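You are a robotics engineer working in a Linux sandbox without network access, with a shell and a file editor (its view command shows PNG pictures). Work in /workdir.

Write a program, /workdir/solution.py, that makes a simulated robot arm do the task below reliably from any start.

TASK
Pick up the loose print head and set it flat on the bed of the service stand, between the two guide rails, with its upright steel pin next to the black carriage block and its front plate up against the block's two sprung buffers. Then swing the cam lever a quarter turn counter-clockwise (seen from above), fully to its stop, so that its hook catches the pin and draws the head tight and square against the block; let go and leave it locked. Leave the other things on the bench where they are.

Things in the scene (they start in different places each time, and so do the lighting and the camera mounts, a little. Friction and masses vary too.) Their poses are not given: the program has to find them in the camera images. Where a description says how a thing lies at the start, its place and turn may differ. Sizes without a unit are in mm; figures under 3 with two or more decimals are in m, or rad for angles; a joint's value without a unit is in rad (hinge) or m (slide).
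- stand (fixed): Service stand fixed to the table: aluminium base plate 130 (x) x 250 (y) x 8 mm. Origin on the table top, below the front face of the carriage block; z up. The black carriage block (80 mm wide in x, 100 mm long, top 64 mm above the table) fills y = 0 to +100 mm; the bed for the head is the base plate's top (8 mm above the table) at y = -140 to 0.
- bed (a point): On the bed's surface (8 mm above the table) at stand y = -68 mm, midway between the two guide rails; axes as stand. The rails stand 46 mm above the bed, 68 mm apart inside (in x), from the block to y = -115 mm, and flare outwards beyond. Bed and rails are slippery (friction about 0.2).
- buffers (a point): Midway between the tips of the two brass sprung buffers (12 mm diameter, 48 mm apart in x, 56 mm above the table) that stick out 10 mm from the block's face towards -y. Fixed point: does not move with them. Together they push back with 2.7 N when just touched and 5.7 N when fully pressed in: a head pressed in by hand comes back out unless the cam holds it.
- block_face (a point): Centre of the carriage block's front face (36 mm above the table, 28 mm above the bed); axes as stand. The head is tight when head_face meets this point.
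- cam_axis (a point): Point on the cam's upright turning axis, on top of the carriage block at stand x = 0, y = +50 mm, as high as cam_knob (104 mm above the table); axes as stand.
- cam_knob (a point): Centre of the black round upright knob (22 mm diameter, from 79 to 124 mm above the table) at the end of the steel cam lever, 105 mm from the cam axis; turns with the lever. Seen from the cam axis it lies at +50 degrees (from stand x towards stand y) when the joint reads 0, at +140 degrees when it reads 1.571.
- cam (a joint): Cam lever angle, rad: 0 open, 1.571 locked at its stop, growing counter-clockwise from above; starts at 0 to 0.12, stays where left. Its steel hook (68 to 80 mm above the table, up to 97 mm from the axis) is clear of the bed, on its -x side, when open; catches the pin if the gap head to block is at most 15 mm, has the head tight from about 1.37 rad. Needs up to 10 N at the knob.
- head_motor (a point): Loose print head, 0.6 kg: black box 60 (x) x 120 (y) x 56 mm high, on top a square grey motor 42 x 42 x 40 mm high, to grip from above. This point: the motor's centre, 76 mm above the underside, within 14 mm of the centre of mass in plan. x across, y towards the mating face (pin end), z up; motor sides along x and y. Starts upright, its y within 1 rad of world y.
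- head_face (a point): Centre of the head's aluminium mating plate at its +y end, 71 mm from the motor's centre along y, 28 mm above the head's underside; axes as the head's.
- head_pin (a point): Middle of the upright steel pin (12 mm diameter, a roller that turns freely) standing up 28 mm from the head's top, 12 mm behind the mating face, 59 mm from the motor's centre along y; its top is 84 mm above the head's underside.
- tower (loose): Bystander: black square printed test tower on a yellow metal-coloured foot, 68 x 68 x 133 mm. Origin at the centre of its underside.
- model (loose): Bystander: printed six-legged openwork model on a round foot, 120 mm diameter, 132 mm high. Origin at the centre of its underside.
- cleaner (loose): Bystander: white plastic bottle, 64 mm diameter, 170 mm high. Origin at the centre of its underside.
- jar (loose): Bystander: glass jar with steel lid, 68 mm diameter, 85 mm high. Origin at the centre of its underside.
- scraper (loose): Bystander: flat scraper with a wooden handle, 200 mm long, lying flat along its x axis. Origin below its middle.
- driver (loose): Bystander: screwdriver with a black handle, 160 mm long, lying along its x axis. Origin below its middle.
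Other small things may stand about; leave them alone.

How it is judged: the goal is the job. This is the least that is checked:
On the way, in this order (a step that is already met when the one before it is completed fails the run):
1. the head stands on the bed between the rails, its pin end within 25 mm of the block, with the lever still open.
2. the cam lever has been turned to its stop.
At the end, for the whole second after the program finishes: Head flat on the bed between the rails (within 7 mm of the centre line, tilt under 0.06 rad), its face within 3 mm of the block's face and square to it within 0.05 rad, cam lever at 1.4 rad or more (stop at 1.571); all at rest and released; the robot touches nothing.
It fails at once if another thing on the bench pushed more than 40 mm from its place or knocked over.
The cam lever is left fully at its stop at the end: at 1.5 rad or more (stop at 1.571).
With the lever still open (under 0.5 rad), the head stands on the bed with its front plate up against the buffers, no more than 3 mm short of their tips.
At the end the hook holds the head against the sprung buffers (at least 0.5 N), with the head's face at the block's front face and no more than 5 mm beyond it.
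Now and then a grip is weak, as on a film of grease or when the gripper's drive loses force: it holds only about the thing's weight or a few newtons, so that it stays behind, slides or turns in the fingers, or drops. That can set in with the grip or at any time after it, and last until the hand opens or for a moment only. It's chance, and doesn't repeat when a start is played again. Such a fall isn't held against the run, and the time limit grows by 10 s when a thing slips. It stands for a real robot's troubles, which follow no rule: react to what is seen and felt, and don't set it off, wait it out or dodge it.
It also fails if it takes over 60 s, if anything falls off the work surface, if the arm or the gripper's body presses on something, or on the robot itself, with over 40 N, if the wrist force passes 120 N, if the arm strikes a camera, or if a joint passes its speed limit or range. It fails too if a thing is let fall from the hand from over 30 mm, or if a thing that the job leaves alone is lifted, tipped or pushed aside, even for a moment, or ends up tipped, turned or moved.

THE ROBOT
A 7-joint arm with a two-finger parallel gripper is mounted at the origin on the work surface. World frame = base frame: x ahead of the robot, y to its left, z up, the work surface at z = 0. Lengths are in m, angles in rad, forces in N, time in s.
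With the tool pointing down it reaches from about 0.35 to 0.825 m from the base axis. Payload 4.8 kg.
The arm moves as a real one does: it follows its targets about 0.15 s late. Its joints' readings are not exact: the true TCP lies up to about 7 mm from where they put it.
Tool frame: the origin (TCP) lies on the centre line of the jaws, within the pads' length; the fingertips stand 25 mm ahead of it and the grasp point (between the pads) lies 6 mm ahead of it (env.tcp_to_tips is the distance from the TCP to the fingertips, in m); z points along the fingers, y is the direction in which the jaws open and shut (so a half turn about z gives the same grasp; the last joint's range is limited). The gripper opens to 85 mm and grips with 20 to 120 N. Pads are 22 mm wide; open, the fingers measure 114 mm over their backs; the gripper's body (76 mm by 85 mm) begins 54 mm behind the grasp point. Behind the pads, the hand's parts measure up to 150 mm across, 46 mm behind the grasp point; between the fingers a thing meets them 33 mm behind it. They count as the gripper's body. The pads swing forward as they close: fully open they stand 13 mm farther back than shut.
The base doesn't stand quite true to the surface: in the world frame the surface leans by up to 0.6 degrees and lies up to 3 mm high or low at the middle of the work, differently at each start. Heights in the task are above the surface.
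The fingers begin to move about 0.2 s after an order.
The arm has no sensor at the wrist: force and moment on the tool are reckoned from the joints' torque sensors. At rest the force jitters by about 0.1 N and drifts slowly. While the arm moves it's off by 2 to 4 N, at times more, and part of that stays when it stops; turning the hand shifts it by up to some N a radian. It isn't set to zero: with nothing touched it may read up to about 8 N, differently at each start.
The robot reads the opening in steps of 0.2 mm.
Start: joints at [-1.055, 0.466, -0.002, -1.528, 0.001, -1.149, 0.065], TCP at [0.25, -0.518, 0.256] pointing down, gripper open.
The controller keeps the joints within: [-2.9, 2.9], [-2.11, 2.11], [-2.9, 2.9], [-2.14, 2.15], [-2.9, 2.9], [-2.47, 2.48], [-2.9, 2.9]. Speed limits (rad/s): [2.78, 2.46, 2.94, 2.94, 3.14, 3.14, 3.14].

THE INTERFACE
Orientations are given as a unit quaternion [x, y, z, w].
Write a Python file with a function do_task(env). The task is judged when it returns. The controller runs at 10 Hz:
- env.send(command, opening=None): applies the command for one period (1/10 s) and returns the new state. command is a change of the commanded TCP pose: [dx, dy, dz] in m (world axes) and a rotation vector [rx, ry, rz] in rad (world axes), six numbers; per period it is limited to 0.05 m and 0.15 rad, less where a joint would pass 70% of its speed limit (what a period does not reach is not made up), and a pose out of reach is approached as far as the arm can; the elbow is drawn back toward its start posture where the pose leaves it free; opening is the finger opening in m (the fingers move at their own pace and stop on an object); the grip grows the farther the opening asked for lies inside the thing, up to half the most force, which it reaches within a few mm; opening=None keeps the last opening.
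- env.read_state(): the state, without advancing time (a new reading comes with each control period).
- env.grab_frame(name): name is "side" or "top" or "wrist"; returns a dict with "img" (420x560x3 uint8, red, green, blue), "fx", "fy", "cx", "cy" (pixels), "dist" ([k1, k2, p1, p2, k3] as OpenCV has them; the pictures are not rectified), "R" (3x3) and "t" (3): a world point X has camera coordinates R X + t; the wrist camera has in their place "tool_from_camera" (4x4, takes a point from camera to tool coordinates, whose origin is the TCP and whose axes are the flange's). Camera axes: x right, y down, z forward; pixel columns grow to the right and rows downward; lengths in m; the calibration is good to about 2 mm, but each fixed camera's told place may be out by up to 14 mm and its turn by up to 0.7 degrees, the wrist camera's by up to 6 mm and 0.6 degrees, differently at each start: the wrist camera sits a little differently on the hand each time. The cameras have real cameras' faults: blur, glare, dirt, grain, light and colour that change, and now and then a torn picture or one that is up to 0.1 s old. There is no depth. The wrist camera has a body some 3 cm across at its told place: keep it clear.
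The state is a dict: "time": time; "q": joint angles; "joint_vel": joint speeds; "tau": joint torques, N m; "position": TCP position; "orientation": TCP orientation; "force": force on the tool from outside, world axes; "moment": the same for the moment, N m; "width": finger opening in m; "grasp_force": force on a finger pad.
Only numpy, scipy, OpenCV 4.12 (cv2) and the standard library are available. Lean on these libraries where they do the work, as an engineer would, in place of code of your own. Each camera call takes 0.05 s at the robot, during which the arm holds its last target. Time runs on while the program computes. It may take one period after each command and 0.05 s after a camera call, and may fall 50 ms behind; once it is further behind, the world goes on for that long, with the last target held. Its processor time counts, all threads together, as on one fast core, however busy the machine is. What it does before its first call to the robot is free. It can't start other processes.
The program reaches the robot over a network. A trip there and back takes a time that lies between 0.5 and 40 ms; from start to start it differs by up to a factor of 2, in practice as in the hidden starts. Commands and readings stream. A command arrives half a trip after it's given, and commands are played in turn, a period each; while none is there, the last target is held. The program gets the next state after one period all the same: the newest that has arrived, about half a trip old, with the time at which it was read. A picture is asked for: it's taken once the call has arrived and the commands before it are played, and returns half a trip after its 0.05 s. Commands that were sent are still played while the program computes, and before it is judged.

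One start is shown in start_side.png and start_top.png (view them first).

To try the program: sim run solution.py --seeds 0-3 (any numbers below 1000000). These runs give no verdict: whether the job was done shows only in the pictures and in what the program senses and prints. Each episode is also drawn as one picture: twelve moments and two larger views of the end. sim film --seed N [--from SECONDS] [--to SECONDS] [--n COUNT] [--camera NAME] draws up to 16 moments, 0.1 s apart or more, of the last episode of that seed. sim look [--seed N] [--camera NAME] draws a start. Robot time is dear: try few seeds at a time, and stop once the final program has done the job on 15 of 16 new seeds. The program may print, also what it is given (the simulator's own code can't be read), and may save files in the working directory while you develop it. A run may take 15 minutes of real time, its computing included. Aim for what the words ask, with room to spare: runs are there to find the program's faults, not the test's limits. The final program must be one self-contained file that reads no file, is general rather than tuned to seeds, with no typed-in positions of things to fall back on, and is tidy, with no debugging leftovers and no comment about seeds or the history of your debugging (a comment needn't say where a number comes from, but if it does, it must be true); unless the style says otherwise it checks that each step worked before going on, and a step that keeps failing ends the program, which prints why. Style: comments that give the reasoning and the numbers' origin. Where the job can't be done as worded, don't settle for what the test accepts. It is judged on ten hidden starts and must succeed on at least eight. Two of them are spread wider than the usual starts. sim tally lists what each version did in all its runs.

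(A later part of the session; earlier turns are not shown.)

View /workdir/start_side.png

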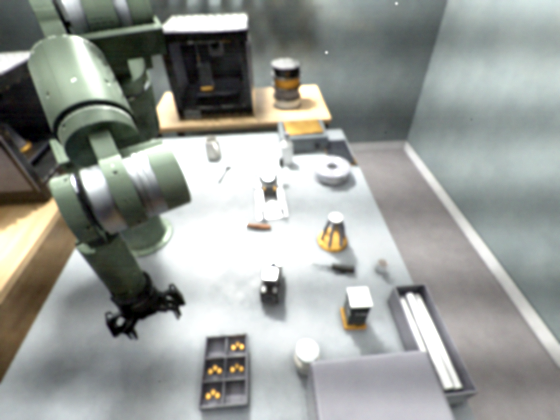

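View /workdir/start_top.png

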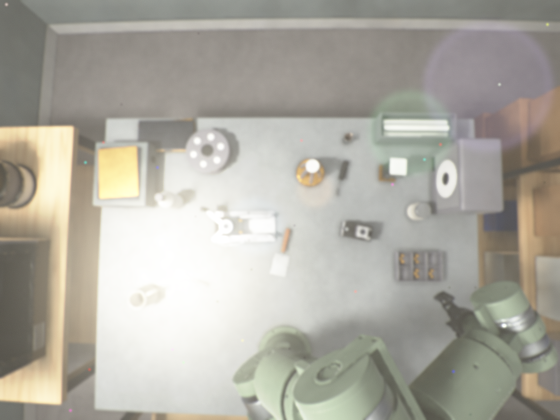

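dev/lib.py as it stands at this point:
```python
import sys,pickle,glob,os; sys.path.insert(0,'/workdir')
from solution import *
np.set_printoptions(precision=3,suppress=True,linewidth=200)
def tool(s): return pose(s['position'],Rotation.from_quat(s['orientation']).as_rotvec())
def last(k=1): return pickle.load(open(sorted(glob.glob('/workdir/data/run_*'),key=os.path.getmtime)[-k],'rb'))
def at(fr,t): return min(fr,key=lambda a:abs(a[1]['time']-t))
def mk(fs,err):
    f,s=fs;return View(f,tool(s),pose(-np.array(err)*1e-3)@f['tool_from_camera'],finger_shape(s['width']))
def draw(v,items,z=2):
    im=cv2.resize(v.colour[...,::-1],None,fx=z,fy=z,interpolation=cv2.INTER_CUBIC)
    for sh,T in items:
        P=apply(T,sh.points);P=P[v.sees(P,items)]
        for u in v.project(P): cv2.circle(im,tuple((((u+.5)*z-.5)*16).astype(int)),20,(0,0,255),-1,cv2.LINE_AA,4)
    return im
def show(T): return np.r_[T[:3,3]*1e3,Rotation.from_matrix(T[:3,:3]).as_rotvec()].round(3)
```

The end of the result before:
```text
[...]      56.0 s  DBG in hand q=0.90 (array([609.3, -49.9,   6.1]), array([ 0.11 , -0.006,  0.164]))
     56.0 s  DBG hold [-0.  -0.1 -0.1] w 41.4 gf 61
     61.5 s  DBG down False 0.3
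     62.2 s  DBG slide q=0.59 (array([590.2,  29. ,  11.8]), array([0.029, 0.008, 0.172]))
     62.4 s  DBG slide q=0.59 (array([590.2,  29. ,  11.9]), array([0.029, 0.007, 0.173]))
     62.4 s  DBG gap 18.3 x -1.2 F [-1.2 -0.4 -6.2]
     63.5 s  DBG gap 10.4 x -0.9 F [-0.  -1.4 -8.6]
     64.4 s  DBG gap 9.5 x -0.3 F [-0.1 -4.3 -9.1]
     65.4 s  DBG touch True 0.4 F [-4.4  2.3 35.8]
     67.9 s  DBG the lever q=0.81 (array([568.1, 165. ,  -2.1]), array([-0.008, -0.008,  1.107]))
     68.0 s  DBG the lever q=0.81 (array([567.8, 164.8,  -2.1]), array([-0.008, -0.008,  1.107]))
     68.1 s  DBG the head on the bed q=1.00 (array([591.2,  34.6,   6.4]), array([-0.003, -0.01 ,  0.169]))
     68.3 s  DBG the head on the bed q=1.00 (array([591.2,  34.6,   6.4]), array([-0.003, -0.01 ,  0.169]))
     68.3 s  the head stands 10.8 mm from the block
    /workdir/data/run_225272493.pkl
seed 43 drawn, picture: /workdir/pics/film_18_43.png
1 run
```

```bash
cd /workdir; cat > dev/d.py <<'E'
from lib import *
fr,st=pickle.load(open('data/run_%s.pkl'%sys.argv[1],'rb'))
for a,b in zip(sys.argv[2::2],sys.argv[3::2]):
  for c,o,s in st:
    if float(a)<s['time']<float(b): print('%.2f'%s['time'],(c[:3]*1e3).round(1),(s['position']*1e3).round(1),'F',s['force'].round(1),'M',s['moment'].round(2),'w %.1f gf %.0f'%(s['width']*1e3,s['grasp_force']))
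  print()
m=max(st,key=lambda a:norm(a[2]['force']));print(m[2]['time'],m[2]['force'])
E
python3 dev/d.py 225272493 13.5 16.3 35.5 38 42.2 46; python3 dev/d.py 224994530 13.3 15.6;  python3 dev/d.py 224986561 13.6 15; grep -h "chk" data/log_43.txt | head -3
```

```bash
cd /workdir; sim film --seed 43 --from 13.8 --to 16.2 --n 12 --camera wrist
```

```text
13.53 [0. 0. 0.] [ 367.8 -250.    86.4] F [-1.   1.6 -1.1] M [-0.09 -0.29 -0.3 ] w 64.1 gf 0
13.63 [0. 0. 0.] [ 368.3 -249.9   86.8] F [-1.1  1.5 -1.2] M [-0.06 -0.29 -0.29] w 64.1 gf 0
13.73 [0. 0. 0.] [ 368.5 -249.7   86.9] F [-1.   1.4 -1.1] M [-0.08 -0.28 -0.28] w 64.1 gf 0
13.83 [0. 0. 0.] [ 368.5 -249.7   86.9] F [-0.9  1.4 -1.2] M [-0.08 -0.27 -0.27] w 64.1 gf 0
13.93 [0. 0. 0.] [ 368.5 -249.7   86.8] F [-1.   1.4 -1.2] M [-0.07 -0.27 -0.25] w 64.1 gf 0
14.03 [0. 0. 0.] [ 368.5 -249.7   86.9] F [-0.8  1.5 -1.2] M [-0.09 -0.27 -0.27] w 52.1 gf 0
14.13 [0. 0. 0.] [ 368.5 -249.9   86.9] F [ 0.9  9.1 39.8] M [ 0.49 -1.43 -0.19] w 41.4 gf 62
14.23 [0. 0. 0.] [ 368.5 -249.9   87. ] F [ 1.9  8.8 27.3] M [ 0.65 -1.28 -0.17] w 41.4 gf 60
14.39 [0. 0. 0.] [ 368.5 -249.9   86.9] F [ 2.1  9.  27.3] M [ 0.7  -1.31 -0.17] w 41.4 gf 60
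14.60 [ 0.  -0.   2.7] [ 368.5 -249.9   86.9] F [ 2.6  8.9 24.5] M [ 0.68 -1.36 -0.14] w 41.4 gf 60
14.70 [ 0.1 -0.   7.2] [ 368.6 -250.    87.4] F [-0.3  1.8 -7.7] M [-0.19 -0.3  -0.31] w 41.4 gf 61
14.80 [ 0.7 -0.6 -8.4] [ 367.5 -248.7   89.8] F [-0.9  2.2 -8. ] M [ 0.09  0.03 -0.12] w 41.4 gf 61
14.90 [0. 0. 0.] [ 368.2 -249.    91.4] F [ 0.1  1.1 -7.4] M [-0.11 -0.26 -0.21] w 41.4 gf 61
15.00 [0. 0. 0.] [ 368.3 -249.9   91.4] F [-0.4  1.6 -7.3] M [-0.19 -0.22 -0.28] w 41.4 gf 61
15.10 [0. 0. 0.] [ 368.7 -250.6   90.7] F [-0.7  2.  -6.8] M [-0.34 -0.14 -0.33] w 41.4 gf 61
15.20 [0. 0. 0.] [ 368.7 -250.2   89.5] F [-0.7  1.8 -6.3] M [-0.37 -0.04 -0.28] w 41.4 gf 61
15.30 [0. 0. 0.] [ 368.4 -250.    88.4] F [-0.5  1.8 -5.8] M [-0.39  0.02 -0.25] w 41.4 gf 61
15.40 [0. 0. 0.] [ 368.2 -250.    87.9] F [-0.5  1.6 -5.6] M [-0.42  0.07 -0.23] w 41.4 gf 61
15.50 [0. 0. 0.] [ 368.2 -250.    87.8] F [-0.4  1.5 -5.5] M [-0.42  0.07 -0.23] w 41.4 gf 61
15.60 [ 0.   0.  -1.1] [ 368.3 -250.1   87.8] F [-0.6  1.6 -5.6] M [-0.43  0.07 -0.23] w 41.4 gf 61
15.70 [ 0.   0.  -1.1] [ 368.8 -250.4   87.7] F [-0.8  1.8 -5.7] M [-0.45 -0.01 -0.3 ] w 41.4 gf 61
15.80 [ 0.   0.  -1.1] [ 369.2 -250.6   87. ] F [-3.2  4.1 14.3] M [-0.22  0.24 -0.33] w 41.4 gf 64
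15.90 [0.  0.  3.9] [ 369.2 -250.7   86.8] F [ -6.6  22.4 103.8] M [ 2.76  0.57 -0.31] w 41.4 gf 74
16.00 [0. 0. 0.] [ 369.2 -250.7   86.8] F [ -6.4  21.8 100.5] M [ 2.67  0.57 -0.3 ] w 41.4 gf 74
16.10 [0. 0. 0.] [ 369.2 -250.7   86.9] F [-5.5 16.6 68.3] M [ 1.83  0.52 -0.29] w 41.4 gf 70
16.20 [0. 0. 0.] [ 369.1 -250.7   86.7] F [-0.6  1.9  0.8] M [-0.41 -0.12 -0.37] w 53.4 gf 0

35.57 [ 0.   0.  -1.1] [604.3 -44.4 103.4] F [-0.2 -0.7 -6.4] M [ 0.03 -0.04 -0.03] w 41.4 gf 61
35.67 [ 0.   0.  -1.1] [604.3 -44.4 102.3] F [-0.2 -0.5 -6.4] M [-0.02 -0.06 -0.05] w 41.4 gf 61
35.77 [ 0.   0.  -1.1] [604.2 -44.4 101.2] F [-0.2 -0.7 -6.3] M [ 0.02 -0.06 -0.04] w 41.4 gf 61
35.87 [ 0.   0.  -1.1] [604.3 -44.4 100.1] F [-0.5 -0.6 -6.4] M [ 0.04 -0.12 -0.1 ] w 41.4 gf 61
35.97 [ 0.   0.  -1.1] [604.3 -44.5  99. ] F [-0.9 -0.9 -6.3] M [ 0.06 -0.15 -0.13] w 41.4 gf 61
36.07 [ 0.   0.  -1.1] [604.3 -44.4  97.9] F [-0.9 -0.8 -6.3] M [ 0.04 -0.17 -0.14] w 41.4 gf 61
36.17 [ 0.   0.  -1.1] [604.3 -44.4  96.8] F [-0.7 -1.  -6.3] M [ 0.05 -0.16 -0.12] w 41.4 gf 61
36.27 [ 0.   0.  -1.1] [604.3 -44.5  95.7] F [-0.9 -0.6 -6.2] M [-0.01 -0.15 -0.14] w 41.4 gf 61
36.37 [ 0.   0.  -1.1] [604.4 -44.9  95.3] F [-5.2 -0.3 28.2] M [0.87 0.58 0.06] w 41.4 gf 65
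36.47 [0.  0.  3.9] [604.4 -45.2  95.2] F [-7.   1.1 27.9] M [1.25 1.1  0.1 ] w 41.4 gf 65
36.57 [0. 0. 0.] [604.4 -45.2  95.2] F [-6.9  1.1 28. ] M [1.22 1.11 0.1 ] w 41.4 gf 65
36.67 [0. 0. 0.] [604.4 -45.2  95.2] F [-6.7  1.1 27.8] M [1.26 1.04 0.06] w 41.4 gf 65
36.77 [0. 0. 0.] [604.3 -44.9  95. ] F [-0.6 -0.1 -0.3] M [ 0.03 -0.06 -0.07] w 53.4 gf 0
36.87 [0. 0. 0.] [604.3 -44.7  95. ] F [-0.4 -0.3 -0.3] M [ 0.05 -0.06 -0.05] w 63.9 gf 0
36.97 [0. 0. 0.] [604.4 -44.3  95. ] F [-0.3 -0.2 -0.3] M [ 0.08 -0.04 -0.05] w 64.1 gf 0
37.07 [0.  0.  5.5] [604.  -44.2  95. ] F [ 0.2 -0.3 -0.4] M [ 0.09 -0.03 -0.02] w 64.1 gf 0
37.17 [ 0.   0.  13.7] [601.3 -44.2  96.2] F [ 1.  -0.3 -1.9] M [0.26 0.09 0.12] w 64.1 gf 0
37.27 [ 0.   0.  17.8] [597.5 -43.9 103.1] F [ 0.5 -0.3 -3.7] M [0.48 0.18 0.17] w 64.1 gf 0
37.37 [ 0.   0.  17.8] [598.5 -44.  119.8] F [-0.2  0.3 -3.7] M [ 0.52  0.02 -0.01] w 64.1 gf 0
37.47 [ 0.   0.  13.7] [601.9 -44.2 141.3] F [-0.2  0.4 -2.9] M [ 0.49 -0.08 -0.08] w 64.1 gf 0
37.57 [0.  0.  5.5] [603.7 -44.3 159.8] F [-0.9 -0.6 -2.2] M [ 0.6  -0.12 -0.12] w 64.1 gf 0
37.67 [ 0.2 -0.9  5. ] [604.9 -44.4 171.2] F [-0.4 -1.7 -2.7] M [ 0.83 -0.09 -0.09] w 64.1 gf 0
37.77 [ 0.5 -2.4 12.9] [604.1 -44.5 175.5] F [-0.4 -1.7 -2.8] M [ 0.73 -0.09 -0.09] w 64.1 gf 0
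37.87 [ 0.6 -3.2 17.6] [602.1 -45.5 180.2] F [-0.4 -0.8 -3.5] M [ 0.61 -0.02 -0.03] w 75.5 gf 0
37.97 [ 0.7 -3.5 19.2] [602.2 -47.8 192.2] F [ 0.5  0.  -2.8] M [0.34 0.07 0.08] w 84.8 gf 0

42.26 [0. 0. 0.] [606.1 -56.   90.6] F [-0.9  0.2 -0.9] M [ 0.05 -0.12 -0.17] w 64.1 gf 0
42.36 [0. 0. 0.] [606.6 -56.1  91.6] F [-0.8  0.3 -1.5] M [ 0.14 -0.11 -0.16] w 52.1 gf 0
42.46 [0. 0. 0.] [607.  -56.1  92.3] F [-0.  -1.5  3.2] M [-0.08 -0.21 -0.12] w 41.4 gf 62
42.56 [0. 0. 0.] [607.  -56.1  92.5] F [-0.6  0.2 -7.6] M [ 0.04 -0.1  -0.11] w 41.4 gf 61
42.73 [0. 0. 0.] [607.1 -55.7  92.4] F [-0.7 -1.  -4.5] M [-0.08 -0.   -0.1 ] w 41.4 gf 61
42.89 [-0.   0.5  3.7] [607.2 -55.7  92.5] F [-0.6 -1.2 -4.5] M [-0.1  -0.02 -0.08] w 41.4 gf 61
42.99 [-0.   1.3  9.5] [607.6 -53.8  93.3] F [-0.6 -1.7 -8.9] M [ 0.06 -0.06 -0.09] w 41.4 gf 61
43.09 [-0.   1.8 13. ] [607.4 -50.4  98. ] F [ 0.4 -0.1 -9.6] M [ 0.29 -0.04  0.02] w 41.4 gf 61
43.19 [-0.   2.  14.1] [605.  -50.7 108.7] F [ 1.9  1.6 -7.6] M [ 0.46 -0.51 -0.06] w 41.4 gf 60
43.35 [-0.   1.8 13. ] [603.8 -48.6 130.3] F [-0.4 -0.7 -8.8] M [ 0.31 -0.02 -0.03] w 41.1 gf 76
43.45 [-0.   1.3  9.5] [605.2 -47.4 141.4] F [-0.6 -0.5 -9.4] M [ 0.51 -0.1  -0.11] w 41.1 gf 76
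43.55 [-0.   0.5  3.7] [606.5 -47.  150.9] F [-0.3 -0.8 -8.2] M [ 0.4  -0.06 -0.06] w 41.1 gf 76
43.83 [0. 0. 0.] [606.7 -46.  158.6] F [ 0.2 -0.5 -9. ] M [0.42 0.05 0.08] w 41.1 gf 76
43.93 [0. 0. 0.] [606.6 -46.2 158.6] F [ 0.3 -0.6 -8.8] M [0.41 0.02 0.05] w 41.1 gf 76
44.03 [0. 0. 0.] [606.5 -46.3 158.6] F [ 0.1 -0.6 -8.7] M [0.4  0.02 0.03] w 41.1 gf 76
44.13 [ 0.   0.  -1.1] [606.5 -46.3 158.6] F [ 0.2 -0.6 -8.8] M [0.43 0.02 0.04] w 41.1 gf 76
44.23 [ 0.   0.  -1.1] [606.6 -46.3 158.7] F [ 0.2 -0.6 -8.8] M [0.41 0.   0.03] w 41.1 gf 76
44.33 [ 0.   0.  -1.1] [606.6 -46.4 158.7] F [ 0.2 -0.5 -8.8] M [0.41 0.   0.03] w 41.1 gf 76
44.43 [ 0.   0.  -1.1] [606.6 -46.4 158.6] F [ 0.1 -0.5 -8.5] M [0.4  0.05 0.03] w 41.1 gf 76
44.53 [ 0.   0.  -1.1] [607.8 -46.4 157.7] F [-0.2 -0.  -8. ] M [ 0.21 -0.13 -0.07] w 41.1 gf 76
44.63 [ 0.   0.  -1.1] [608.4 -46.4 156. ] F [-0.6 -0.1 -7.4] M [ 0.11 -0.12 -0.1 ] w 41.1 gf 76
44.73 [ 0.   0.  -1.1] [608.9 -46.5 154.3] F [-0.5 -0.  -7. ] M [ 0.02 -0.1  -0.09] w 41.1 gf 76
44.83 [ 0.   0.  -1.1] [609.4 -46.5 153. ] F [-0.5 -0.1 -7.1] M [ 0.03 -0.07 -0.08] w 41.1 gf 76
44.93 [ 0.   0.  -1.1] [609.2 -46.6 151.8] F [-0.  -0.3 -6.7] M [ 0.05 -0.09 -0.05] w 41.1 gf 76
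45.03 [ 0.   0.  -1.1] [607.9 -46.5 150.1] F [-0.  -0.3 -6.6] M [ 0.01 -0.01  0.02] w 41.1 gf 76
45.13 [ 0.   0.  -1.1] [607.2 -46.5 148.7] F [-0.1 -0.1 -6.3] M [-0.04  0.01 -0.  ] w 41.1 gf 76
45.23 [ 0.   0.  -1.1] [607.1 -46.5 147.5] F [ 0.  -0.3 -6.4] M [-0.03 -0.01 -0.01] w 41.1 gf 76
45.33 [ 0.   0.  -1.1] [607.  -46.5 146.3] F [-0.  -0.3 -5.9] M [-0.1  -0.02  0.  ] w 41.1 gf 76
45.43 [ 0.   0.  -1.1] [606.8 -46.9 145. ] F [-0.3 -0.  -6.2] M [-0.12 -0.07 -0.05] w 41.1 gf 76
45.53 [ 0.   0.  -1.1] [606.7 -47.3 143.8] F [-0.5  0.3 -6.2] M [-0.16 -0.1  -0.11] w 41.1 gf 76
45.63 [ 0.   0.  -1.1] [606.7 -47.4 142.7] F [-0.3 -0.1 -5.8] M [-0.14 -0.1  -0.07] w 41.1 gf 76
45.73 [ 0.   0.  -1.1] [606.6 -47.4 141.7] F [-0.5  0.1 -5.8] M [-0.19 -0.11 -0.08] w 41.1 gf 76
45.83 [ 0.   0.  -1.1] [606.7 -47.4 140.6] F [-0.7  0.1 -6. ] M [-0.17 -0.11 -0.1 ] w 41.1 gf 76
45.93 [ 0.   0.  -1.1] [606.7 -46.9 139.4] F [-0.8 -0.3 -6. ] M [-0.1  -0.14 -0.13] w 41.1 gf 76

15.9 [ -6.553  22.418 103.846]
13.32 [0. 0. 0.] [ 556.7 -288.2   83.1] F [ 3.7 -2.4  1.1] M [-0.26 -0.19  0.43] w 64.1 gf 0
13.43 [0. 0. 0.] [ 556.7 -288.3   83.5] F [ 3.7 -2.2  1. ] M [-0.26 -0.21  0.41] w 52.1 gf 0
13.53 [0. 0. 0.] [ 556.9 -288.4   83.7] F [ 2.  -2.6 40.9] M [ 0.3  -0.99  0.45] w 41.4 gf 63
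13.62 [0. 0. 0.] [ 556.8 -288.4   83.9] F [ 5.1 -2.4  3.3] M [-0.01 -0.79  0.34] w 41.4 gf 60
13.78 [0. 0. 0.] [ 556.7 -288.3   83.9] F [ 4.8 -2.8  2.3] M [-0.13 -0.64  0.4 ] w 41.4 gf 60
13.99 [-0.   0.   1.2] [ 556.6 -288.2   83.9] F [ 4.6 -3.   0.5] M [-0.26 -0.52  0.36] w 41.4 gf 60
14.09 [-0.   0.   3.5] [ 556.6 -288.2   83.9] F [ 4.4 -3.1 -0.1] M [-0.27 -0.46  0.38] w 41.4 gf 61
14.19 [-0.   0.   5.5] [ 556.3 -288.    84.1] F [ 4.8 -2.8 -6. ] M [-0.38 -0.38  0.45] w 41.4 gf 61
14.29 [-0.   0.   7.2] [ 555.2 -287.4   87.3] F [ 4.1 -1.6 -7.4] M [-0.07 -0.16  0.54] w 41.4 gf 61
14.46 [-0.   0.   8.6] [ 557.6 -288.6   99.6] F [ 4.3 -1.  -6.3] M [-0.11 -0.26  0.49] w 41.4 gf 61
14.56 [-0.   0.   9.8] [ 557.6 -288.6  106.8] F [ 4.1 -1.4 -6.7] M [-0.08 -0.18  0.47] w 41.4 gf 61
14.66 [-0.   0.  10.8] [ 557.  -288.4  114.9] F [ 4.7 -1.6 -7.4] M [-0.01 -0.17  0.58] w 41.4 gf 61
14.76 [-0.   0.  11.4] [ 557.  -288.4  124.9] F [ 4.1 -1.1 -7.1] M [-0.04 -0.17  0.52] w 41.4 gf 61
14.92 [-0.   0.  11.8] [ 558.2 -289.1  141.7] F [ 1.5 -3.3 -2.3] M [-0.64  0.78  0.7 ] w 41.4 gf 61
15.02 [-0.   0.  11.9] [ 557.1 -288.9  149.8] F [ 3.8  0.3 -6.3] M [ 0.14 -0.06  0.62] w 41.1 gf 75
15.12 [-0.   0.  11.8] [ 556.1 -288.6  159.2] F [ 5.4 -1.2 -6.2] M [-0.21 -0.25  0.73] w 41.1 gf 75
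15.22 [-0.   0.  11.4] [ 556.2 -288.6  170.8] F [ 5.1 -0.7 -6.4] M [-0.07 -0.24  0.69] w 41.1 gf 75
15.49 [ 0.   0.  -1.1] [ 559.1 -287.8  191.9] F [ 3.8 -1.5 -5.9] M [-0.12 -0.18  0.44] w 41.1 gf 75
15.59 [ 0.   0.  -1.1] [ 559.  -287.7  191.8] F [ 3.9 -1.7 -5.4] M [-0.18 -0.22  0.44] w 41.1 gf 75

50.1833 [-6.574  0.19  72.376]
13.67 [0. 0. 0.] [ 529.5 -424.6   83.7] F [-6.8 -5.5  0.9] M [-0.33  0.27 -0.78] w 64.1 gf 0
13.77 [0. 0. 0.] [ 529.7 -424.7   84.3] F [-7.  -5.3  0.5] M [-0.29  0.3  -0.77] w 52.1 gf 0
13.87 [0. 0. 0.] [ 529.8 -425.    84.6] F [-6.1 -7.8 24.8] M [-0.22 -0.3  -0.79] w 41.4 gf 61
13.97 [0. 0. 0.] [ 529.8 -424.9   84.7] F [-5.8 -4.7  1.7] M [ 0.02 -0.09 -0.82] w 41.4 gf 60
14.12 [0. 0. 0.] [ 529.7 -425.    84.7] F [-5.6 -4.5  1.5] M [ 0.06 -0.13 -0.81] w 41.4 gf 60
14.35 [ 0.  -0.   1.6] [ 529.7 -425.    84.7] F [-5.8 -4.1 -0.5] M [ 0.06 -0.05 -0.78] w 41.6 gf 46
14.45 [ 0.1 -0.   4.6] [ 529.7 -425.    84.8] F [-6.5 -4.3 -3.1] M [-0.04  0.13 -0.75] w 41.6 gf 43
14.55 [ 0.1 -0.   6.9] [ 529.8 -425.3   86.6] F [-5.4 -4.6 -3.5] M [-0.04 -0.02 -0.77] w 41.6 gf 41
14.65 [ 0.2 -0.   8.8] [ 527.5 -424.2   91.4] F [-6.3 -4.  -7.6] M [-0.07  0.38 -0.63] w 41.1 gf 70
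14.93 [ 0.   0.  -1.1] [ 530.5 -424.4  108.3] F [-6.  -5.6 -7.1] M [-0.25  0.22 -0.71] w 41.1 gf 70

46.175 [-13.435  -0.594  46.564]
     23.7 s  DBG chk q=0.82 moved 0.1 gf 61 w 41.4 F [-2.8  1.  -9.3]
     24.2 s  DBG chk q=0.80 moved 0.6 gf 61 w 41.4 F [-0.8  1.5 -8.8]
     24.4 s  DBG chk q=0.82 moved 0.7 gf 61 w 41.4 F [-1.5  0.5 -9.3]
```

```text
picture: /workdir/pics/part_0_43.png
```

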